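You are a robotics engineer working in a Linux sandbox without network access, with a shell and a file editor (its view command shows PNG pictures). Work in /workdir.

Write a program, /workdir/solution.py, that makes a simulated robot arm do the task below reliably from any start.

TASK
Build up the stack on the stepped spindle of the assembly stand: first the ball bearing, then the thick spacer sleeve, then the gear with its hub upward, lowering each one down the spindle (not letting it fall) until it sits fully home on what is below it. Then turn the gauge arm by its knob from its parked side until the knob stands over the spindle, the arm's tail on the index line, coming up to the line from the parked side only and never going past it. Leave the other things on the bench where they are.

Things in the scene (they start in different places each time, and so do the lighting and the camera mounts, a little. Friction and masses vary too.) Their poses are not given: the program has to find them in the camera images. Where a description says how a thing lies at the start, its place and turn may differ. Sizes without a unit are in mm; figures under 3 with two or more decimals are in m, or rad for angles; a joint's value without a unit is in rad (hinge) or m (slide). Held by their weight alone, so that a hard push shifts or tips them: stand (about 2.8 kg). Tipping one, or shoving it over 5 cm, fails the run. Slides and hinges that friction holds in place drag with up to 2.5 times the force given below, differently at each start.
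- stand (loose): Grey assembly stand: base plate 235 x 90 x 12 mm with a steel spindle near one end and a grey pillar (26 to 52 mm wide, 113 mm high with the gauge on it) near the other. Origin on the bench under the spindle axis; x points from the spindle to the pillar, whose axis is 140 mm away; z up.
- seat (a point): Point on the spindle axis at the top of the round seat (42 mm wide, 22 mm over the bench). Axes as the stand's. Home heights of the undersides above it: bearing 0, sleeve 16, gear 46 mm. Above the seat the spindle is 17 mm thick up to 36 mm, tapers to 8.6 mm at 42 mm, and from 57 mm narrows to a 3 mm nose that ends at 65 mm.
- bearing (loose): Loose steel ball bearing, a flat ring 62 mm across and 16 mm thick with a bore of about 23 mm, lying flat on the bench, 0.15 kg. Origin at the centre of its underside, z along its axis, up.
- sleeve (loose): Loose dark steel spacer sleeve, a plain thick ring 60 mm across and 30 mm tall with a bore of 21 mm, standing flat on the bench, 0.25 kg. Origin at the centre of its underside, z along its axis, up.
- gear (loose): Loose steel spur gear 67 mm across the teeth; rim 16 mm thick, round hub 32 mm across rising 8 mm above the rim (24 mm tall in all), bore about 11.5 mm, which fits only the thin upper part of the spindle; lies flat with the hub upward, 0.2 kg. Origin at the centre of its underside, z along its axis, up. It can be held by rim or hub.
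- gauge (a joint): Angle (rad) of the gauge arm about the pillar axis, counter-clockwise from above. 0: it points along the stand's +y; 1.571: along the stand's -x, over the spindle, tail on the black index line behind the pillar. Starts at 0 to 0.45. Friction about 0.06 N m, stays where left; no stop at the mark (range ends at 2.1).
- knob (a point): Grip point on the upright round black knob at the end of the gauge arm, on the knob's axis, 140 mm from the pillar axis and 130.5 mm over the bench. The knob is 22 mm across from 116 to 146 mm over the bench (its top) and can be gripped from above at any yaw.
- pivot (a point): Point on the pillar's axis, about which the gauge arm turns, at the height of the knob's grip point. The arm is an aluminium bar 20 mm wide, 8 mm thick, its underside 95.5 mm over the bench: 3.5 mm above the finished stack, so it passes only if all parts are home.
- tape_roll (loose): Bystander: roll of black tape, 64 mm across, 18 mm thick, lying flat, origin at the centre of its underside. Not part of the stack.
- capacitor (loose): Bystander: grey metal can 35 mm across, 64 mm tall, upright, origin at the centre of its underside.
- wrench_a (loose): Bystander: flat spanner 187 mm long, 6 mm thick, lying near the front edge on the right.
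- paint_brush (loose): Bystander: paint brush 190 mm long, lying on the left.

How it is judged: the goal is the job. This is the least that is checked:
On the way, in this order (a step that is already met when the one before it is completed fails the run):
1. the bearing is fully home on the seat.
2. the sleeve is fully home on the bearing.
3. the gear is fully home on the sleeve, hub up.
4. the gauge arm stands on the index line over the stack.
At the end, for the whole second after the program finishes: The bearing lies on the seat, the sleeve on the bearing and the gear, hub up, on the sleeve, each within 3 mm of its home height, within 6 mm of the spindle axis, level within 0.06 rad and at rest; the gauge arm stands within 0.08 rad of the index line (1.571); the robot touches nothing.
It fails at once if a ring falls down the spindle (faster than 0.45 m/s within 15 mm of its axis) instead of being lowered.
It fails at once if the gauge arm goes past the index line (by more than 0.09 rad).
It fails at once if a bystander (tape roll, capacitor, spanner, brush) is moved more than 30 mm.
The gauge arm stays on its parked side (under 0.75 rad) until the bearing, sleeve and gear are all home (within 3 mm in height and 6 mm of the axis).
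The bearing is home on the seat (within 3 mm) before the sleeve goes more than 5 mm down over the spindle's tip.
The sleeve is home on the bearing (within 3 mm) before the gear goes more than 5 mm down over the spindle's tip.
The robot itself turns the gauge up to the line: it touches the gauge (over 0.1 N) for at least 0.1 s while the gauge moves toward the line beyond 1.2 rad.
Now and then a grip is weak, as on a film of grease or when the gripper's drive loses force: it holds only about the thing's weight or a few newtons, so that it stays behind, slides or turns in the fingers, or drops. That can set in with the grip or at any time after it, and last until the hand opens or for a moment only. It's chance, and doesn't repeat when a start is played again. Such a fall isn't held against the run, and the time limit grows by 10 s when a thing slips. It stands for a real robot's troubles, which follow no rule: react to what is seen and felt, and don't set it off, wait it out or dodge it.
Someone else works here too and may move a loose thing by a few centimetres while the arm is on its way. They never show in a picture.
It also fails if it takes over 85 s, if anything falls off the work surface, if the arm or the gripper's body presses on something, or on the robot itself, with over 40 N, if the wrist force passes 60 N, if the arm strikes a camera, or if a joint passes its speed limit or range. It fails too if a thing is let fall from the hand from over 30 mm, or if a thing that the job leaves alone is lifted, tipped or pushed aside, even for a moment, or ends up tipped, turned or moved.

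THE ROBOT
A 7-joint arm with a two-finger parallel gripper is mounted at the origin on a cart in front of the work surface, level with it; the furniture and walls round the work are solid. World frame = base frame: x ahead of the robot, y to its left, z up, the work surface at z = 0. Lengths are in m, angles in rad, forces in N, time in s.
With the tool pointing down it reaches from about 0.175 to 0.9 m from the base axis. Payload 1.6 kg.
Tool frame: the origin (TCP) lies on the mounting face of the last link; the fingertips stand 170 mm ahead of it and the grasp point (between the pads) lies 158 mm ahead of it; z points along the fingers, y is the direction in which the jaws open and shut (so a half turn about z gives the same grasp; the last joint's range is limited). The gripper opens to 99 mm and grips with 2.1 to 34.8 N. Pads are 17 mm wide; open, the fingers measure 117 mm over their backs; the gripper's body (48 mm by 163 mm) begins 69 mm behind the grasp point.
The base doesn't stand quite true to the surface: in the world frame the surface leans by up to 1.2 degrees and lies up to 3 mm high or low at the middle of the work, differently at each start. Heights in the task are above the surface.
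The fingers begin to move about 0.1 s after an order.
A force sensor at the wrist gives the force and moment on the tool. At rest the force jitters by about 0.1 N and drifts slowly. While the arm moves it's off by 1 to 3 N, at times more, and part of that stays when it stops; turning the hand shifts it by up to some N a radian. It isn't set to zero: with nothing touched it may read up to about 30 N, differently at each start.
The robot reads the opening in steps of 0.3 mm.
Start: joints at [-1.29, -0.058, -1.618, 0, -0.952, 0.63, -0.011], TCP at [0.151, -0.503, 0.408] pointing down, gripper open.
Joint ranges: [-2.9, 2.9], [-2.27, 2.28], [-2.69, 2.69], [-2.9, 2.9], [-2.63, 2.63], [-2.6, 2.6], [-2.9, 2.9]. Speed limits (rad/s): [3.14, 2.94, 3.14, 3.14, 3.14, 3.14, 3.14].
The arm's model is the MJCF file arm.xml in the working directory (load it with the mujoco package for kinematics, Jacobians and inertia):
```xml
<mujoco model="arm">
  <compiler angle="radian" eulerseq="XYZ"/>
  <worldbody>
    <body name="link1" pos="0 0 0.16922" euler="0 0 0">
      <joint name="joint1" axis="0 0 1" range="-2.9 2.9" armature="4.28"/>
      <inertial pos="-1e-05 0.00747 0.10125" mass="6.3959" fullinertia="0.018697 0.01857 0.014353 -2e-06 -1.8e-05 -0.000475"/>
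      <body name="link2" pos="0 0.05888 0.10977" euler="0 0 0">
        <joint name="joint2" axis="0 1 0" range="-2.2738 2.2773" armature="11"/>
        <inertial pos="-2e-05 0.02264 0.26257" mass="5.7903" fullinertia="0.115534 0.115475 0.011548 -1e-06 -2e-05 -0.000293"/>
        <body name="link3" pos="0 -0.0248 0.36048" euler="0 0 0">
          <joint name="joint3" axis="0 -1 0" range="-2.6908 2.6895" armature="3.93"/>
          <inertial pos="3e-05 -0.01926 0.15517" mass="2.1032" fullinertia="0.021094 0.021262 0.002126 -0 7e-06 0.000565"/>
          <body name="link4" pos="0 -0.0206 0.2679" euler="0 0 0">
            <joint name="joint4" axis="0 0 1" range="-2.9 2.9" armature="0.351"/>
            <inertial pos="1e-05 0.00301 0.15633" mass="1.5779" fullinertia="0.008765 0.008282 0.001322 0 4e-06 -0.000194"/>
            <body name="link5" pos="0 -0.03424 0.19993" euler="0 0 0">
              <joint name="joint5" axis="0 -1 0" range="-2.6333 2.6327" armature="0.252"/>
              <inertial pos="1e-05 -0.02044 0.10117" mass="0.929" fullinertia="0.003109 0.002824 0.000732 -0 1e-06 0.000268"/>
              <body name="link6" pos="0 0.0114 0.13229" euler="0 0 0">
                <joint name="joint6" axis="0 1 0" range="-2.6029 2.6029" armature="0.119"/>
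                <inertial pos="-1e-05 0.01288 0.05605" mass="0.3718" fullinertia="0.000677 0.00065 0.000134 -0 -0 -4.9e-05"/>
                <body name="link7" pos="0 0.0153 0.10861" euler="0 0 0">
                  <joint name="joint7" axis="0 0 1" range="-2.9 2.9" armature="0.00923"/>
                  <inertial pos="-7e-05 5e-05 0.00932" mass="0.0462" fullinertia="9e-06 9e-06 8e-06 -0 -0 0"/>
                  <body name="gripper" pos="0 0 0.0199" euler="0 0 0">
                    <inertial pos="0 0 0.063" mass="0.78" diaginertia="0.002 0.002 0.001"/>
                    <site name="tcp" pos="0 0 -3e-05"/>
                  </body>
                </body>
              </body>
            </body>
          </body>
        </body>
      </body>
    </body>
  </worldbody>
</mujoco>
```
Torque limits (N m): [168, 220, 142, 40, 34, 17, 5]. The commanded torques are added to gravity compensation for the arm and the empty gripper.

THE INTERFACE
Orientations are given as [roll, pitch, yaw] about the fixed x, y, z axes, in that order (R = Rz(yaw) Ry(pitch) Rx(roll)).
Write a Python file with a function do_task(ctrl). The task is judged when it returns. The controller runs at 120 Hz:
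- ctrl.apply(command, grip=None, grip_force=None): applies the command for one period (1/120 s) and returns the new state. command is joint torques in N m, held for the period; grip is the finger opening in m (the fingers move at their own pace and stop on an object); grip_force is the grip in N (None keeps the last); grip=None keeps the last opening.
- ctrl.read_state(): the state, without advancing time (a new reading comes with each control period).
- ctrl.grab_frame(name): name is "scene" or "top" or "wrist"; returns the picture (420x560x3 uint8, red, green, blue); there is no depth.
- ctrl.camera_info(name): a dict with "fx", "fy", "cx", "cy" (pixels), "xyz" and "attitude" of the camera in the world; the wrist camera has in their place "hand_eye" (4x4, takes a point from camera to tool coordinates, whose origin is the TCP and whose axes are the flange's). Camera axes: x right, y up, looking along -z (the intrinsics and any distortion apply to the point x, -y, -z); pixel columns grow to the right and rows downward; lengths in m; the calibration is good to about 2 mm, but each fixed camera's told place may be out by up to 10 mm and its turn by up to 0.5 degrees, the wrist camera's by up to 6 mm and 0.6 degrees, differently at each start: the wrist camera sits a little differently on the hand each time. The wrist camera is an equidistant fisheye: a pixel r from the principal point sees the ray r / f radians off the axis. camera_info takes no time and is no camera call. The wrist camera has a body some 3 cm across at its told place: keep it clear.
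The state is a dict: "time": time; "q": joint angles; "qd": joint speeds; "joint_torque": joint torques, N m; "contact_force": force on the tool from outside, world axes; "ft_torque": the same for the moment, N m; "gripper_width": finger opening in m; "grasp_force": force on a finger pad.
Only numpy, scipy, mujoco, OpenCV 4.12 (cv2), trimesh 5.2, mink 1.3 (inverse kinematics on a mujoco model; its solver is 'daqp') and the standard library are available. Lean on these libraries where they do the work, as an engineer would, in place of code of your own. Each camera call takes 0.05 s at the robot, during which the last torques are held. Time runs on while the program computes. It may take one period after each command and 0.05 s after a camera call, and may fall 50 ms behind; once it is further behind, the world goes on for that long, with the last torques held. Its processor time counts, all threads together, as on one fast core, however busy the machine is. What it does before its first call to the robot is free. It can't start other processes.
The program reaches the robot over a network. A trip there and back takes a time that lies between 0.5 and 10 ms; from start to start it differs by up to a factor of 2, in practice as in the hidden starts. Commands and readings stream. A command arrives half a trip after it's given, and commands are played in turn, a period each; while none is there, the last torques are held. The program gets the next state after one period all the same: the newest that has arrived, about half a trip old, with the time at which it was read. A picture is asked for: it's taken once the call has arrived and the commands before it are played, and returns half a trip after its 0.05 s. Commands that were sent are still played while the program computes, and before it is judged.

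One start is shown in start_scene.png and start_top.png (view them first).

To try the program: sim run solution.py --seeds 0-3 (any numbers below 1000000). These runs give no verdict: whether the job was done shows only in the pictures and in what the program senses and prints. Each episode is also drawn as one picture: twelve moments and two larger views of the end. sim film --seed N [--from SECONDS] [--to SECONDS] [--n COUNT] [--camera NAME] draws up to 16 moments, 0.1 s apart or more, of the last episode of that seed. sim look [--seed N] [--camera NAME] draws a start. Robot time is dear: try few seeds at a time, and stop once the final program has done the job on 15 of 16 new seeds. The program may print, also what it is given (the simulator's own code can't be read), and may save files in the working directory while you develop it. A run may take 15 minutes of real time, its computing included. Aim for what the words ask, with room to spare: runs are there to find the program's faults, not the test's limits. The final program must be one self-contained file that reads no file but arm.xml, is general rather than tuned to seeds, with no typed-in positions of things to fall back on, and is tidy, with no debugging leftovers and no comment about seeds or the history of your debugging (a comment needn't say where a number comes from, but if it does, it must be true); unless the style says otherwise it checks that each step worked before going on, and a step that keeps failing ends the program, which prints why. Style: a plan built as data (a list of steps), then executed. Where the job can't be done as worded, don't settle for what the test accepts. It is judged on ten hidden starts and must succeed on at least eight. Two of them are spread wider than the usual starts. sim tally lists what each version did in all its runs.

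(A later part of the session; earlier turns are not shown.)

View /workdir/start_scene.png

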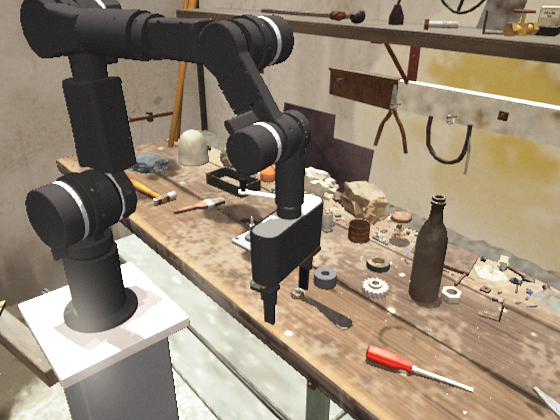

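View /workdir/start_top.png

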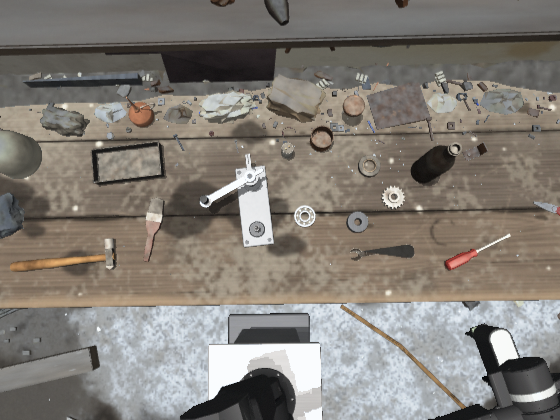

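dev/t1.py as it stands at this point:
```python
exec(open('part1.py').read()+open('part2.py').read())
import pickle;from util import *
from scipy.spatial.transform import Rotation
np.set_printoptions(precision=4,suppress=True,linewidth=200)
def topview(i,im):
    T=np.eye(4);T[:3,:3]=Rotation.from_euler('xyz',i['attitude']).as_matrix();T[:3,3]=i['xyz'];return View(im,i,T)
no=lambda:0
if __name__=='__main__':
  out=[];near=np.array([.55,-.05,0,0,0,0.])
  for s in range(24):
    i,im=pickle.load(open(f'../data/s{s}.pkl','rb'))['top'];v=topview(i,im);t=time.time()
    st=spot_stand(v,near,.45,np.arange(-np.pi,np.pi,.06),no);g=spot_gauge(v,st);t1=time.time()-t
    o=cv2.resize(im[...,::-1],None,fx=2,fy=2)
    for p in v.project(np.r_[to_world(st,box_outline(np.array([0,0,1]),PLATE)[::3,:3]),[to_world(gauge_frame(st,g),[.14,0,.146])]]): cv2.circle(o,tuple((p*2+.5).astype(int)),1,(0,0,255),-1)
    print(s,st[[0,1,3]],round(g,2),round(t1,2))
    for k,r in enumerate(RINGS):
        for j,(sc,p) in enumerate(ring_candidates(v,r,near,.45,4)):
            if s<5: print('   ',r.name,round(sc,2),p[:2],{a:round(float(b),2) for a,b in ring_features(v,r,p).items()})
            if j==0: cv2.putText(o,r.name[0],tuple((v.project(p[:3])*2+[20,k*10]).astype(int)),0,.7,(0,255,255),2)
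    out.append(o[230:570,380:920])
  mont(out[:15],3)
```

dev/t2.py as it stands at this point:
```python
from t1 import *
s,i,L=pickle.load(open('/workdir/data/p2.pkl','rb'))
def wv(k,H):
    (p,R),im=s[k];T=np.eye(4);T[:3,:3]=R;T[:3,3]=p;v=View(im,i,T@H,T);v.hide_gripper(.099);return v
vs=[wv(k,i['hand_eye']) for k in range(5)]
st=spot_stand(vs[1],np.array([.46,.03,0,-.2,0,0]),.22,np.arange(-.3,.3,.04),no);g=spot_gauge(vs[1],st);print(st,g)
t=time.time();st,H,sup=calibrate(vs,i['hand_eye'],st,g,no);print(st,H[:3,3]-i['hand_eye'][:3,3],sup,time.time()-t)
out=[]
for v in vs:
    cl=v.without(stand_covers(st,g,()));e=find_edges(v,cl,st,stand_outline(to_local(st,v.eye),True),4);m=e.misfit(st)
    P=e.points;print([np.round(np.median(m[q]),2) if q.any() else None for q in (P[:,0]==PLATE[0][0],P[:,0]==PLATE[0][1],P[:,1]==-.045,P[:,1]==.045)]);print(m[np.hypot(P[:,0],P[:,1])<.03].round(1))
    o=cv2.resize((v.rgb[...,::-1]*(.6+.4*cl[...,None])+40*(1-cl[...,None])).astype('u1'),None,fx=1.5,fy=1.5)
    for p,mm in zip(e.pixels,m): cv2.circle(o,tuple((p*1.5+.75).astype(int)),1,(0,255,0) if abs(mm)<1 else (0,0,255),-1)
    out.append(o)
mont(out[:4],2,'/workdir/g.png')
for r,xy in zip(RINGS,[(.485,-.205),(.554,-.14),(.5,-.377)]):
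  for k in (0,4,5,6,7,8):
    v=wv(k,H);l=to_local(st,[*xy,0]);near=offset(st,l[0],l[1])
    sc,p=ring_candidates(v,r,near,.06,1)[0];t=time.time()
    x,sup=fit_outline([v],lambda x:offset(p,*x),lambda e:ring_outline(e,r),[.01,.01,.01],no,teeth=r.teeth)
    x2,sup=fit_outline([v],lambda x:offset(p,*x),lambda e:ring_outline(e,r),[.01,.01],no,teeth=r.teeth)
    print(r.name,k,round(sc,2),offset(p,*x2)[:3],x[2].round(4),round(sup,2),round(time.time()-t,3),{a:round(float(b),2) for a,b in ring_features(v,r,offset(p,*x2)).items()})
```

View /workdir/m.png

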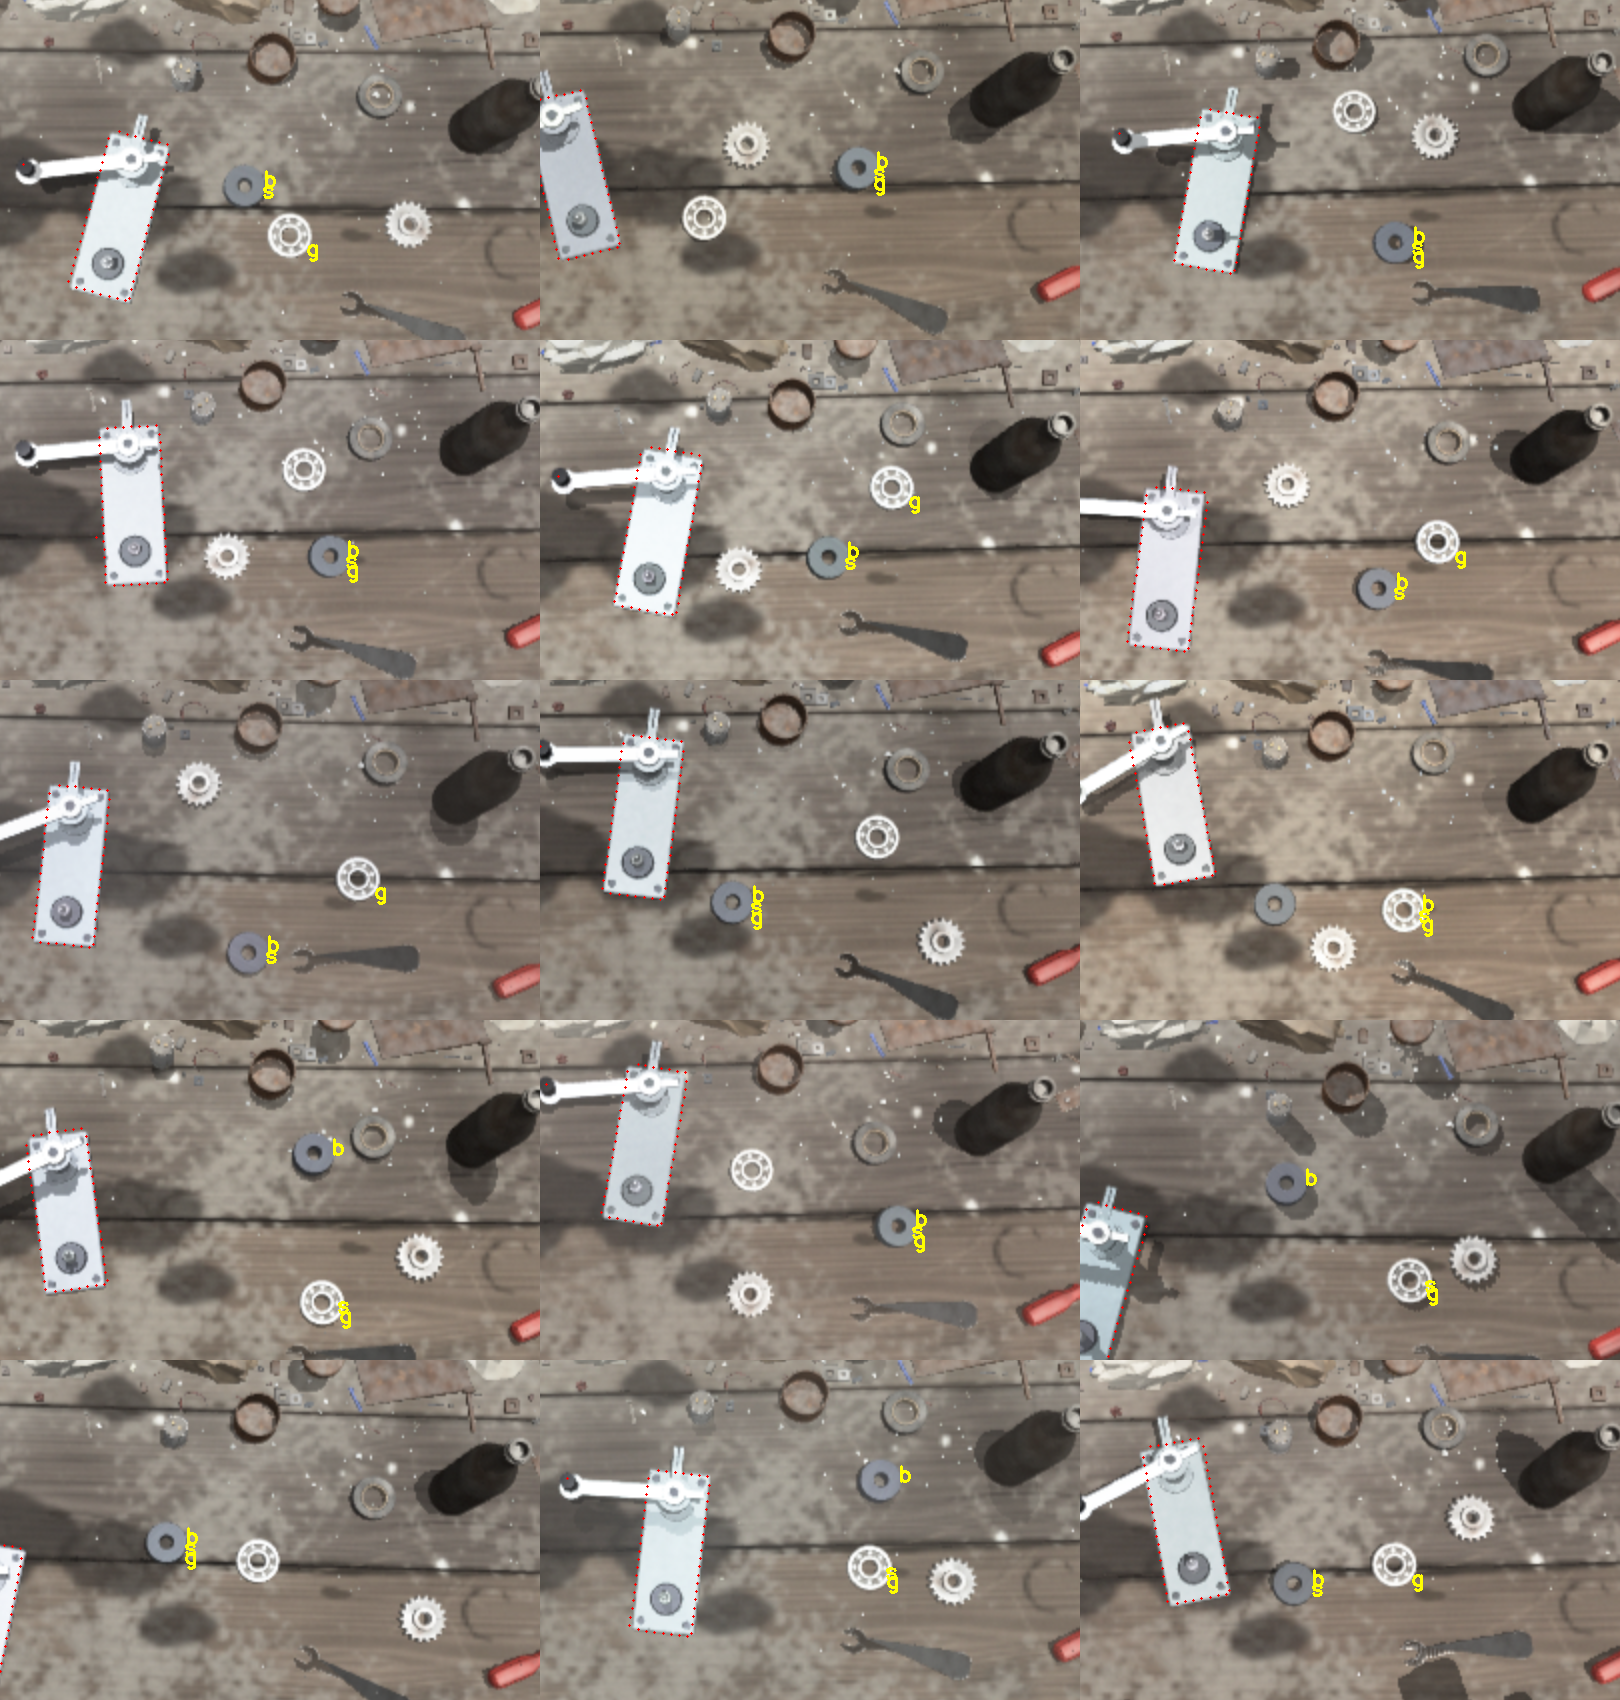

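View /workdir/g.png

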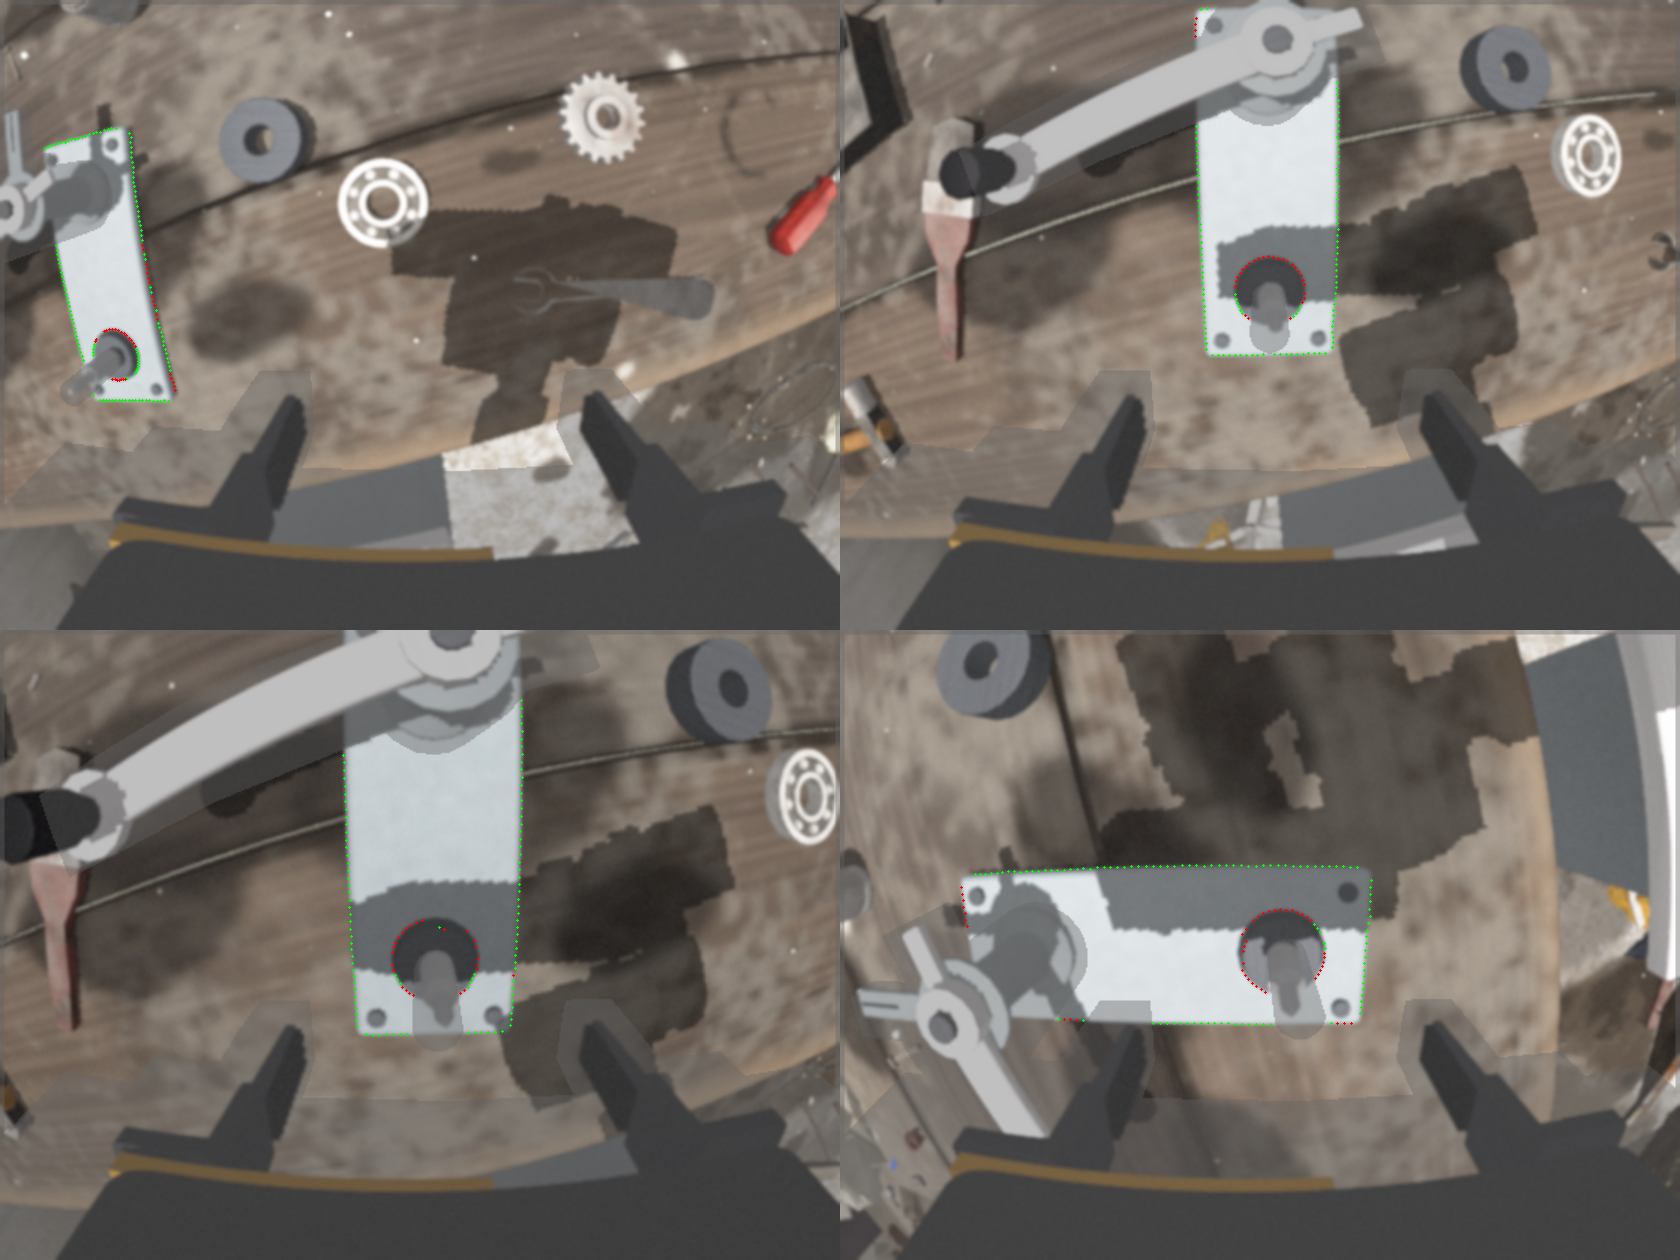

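```bash
cd /workdir/dev; cat > t3.py <<'E'
exec(open('t1.py').read().split("if __name__")[0])
s,i,L=pickle.load(open('/workdir/data/p2.pkl','rb'))
def wv(k,H):
    (p,R),im=s[k];T=np.eye(4);T[:3,:3]=R;T[:3,3]=p;v=View(im,i,T@H,T);v.hide_gripper(.099);return v
PLATE=((-.0475,.1875),(-.045,.045),(0,.012));SEAT_RADIUS=.022
vs=[wv(k,i['hand_eye']) for k in range(5)]
st,H,sup=calibrate(vs,i['hand_eye'],np.array([.436,.056,0,-.24,0,0]),.32,no);print(st,H[:3,3]-i['hand_eye'][:3,3],sup)
es=[find_edges(v,v.without(stand_covers(st,.32,())),st,stand_outline(to_local(st,v.eye),True),4) for v in vs]
def f(x,intr):
    E=np.eye(4);E[:3,:3]=cv2.Rodrigues(x[9:12])[0];E[:3,3]=x[6:9];r=[]
    for e in es:
        v=e.view;v.camera=v.tool@i['hand_eye']@E;P=e.points.copy();Q=e.points
        v.focal=np.array([i['fx']]*2)*(1+intr*x[18]);v.centre=np.array([i['cx'],i['cy']])+intr*x[19:21]*300
        P[Q[:,0]==PLATE[0][0],0]+=x[12];P[Q[:,0]==PLATE[0][1],0]+=x[13];q=abs(Q[:,1])==.045;P[q,1]+=np.sign(P[q,1])*x[14]
        q=np.hypot(Q[:,0],Q[:,1])<.03;P[q&(Q[:,2]<.02),:2]*=1+x[15]/.022;P[q&(Q[:,2]>.02),:2]*=1+x[16]/.022
        r.append(((v.project(to_world(st+x[:6],P))-e.pixels)*e.normals).sum(1))
    return np.r_[np.concatenate(r),x*30]
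for intr in (0,1):
    o=least_squares(f,np.zeros(21),args=(intr,),loss='cauchy',f_scale=.3,x_scale=.001);print(st+o.x[:6],o.x[6:12],o.x[12:],np.median(abs(o.fun)))
mont([cv2.resize(s[k][1][y-60:y+60,x-60:x+60,::-1],None,fx=6,fy=6,interpolation=cv2.INTER_CUBIC) for k,x,y in [(0,75,235),(2,290,220),(3,295,215),(8,60,320)]],2)
E
python t3.py
```

View /workdir/m.png

```text
[ 0.4397  0.0554  0.0004 -0.2384 -0.032  -0.0047] [-0.0025  0.0055  0.0003] 0.8054298642533937
[ 0.4391  0.0555  0.003  -0.2411 -0.0113  0.004 ] [-0.0031  0.0032 -0.0016 -0.0015 -0.0066 -0.0067] [ 0.0013 -0.0011 -0.0009  0.0009 -0.0008  0.      0.      0.      0.    ] 0.19940591201651037
[ 0.4389  0.0555  0.0027 -0.2363 -0.0123  0.0117] [-0.0033  0.0037 -0.0011 -0.0211 -0.0174 -0.0029] [ 0.0015 -0.0013 -0.0008  0.001  -0.0008 -0.      0.0015  0.011   0.0193] 0.18743254974278425
```

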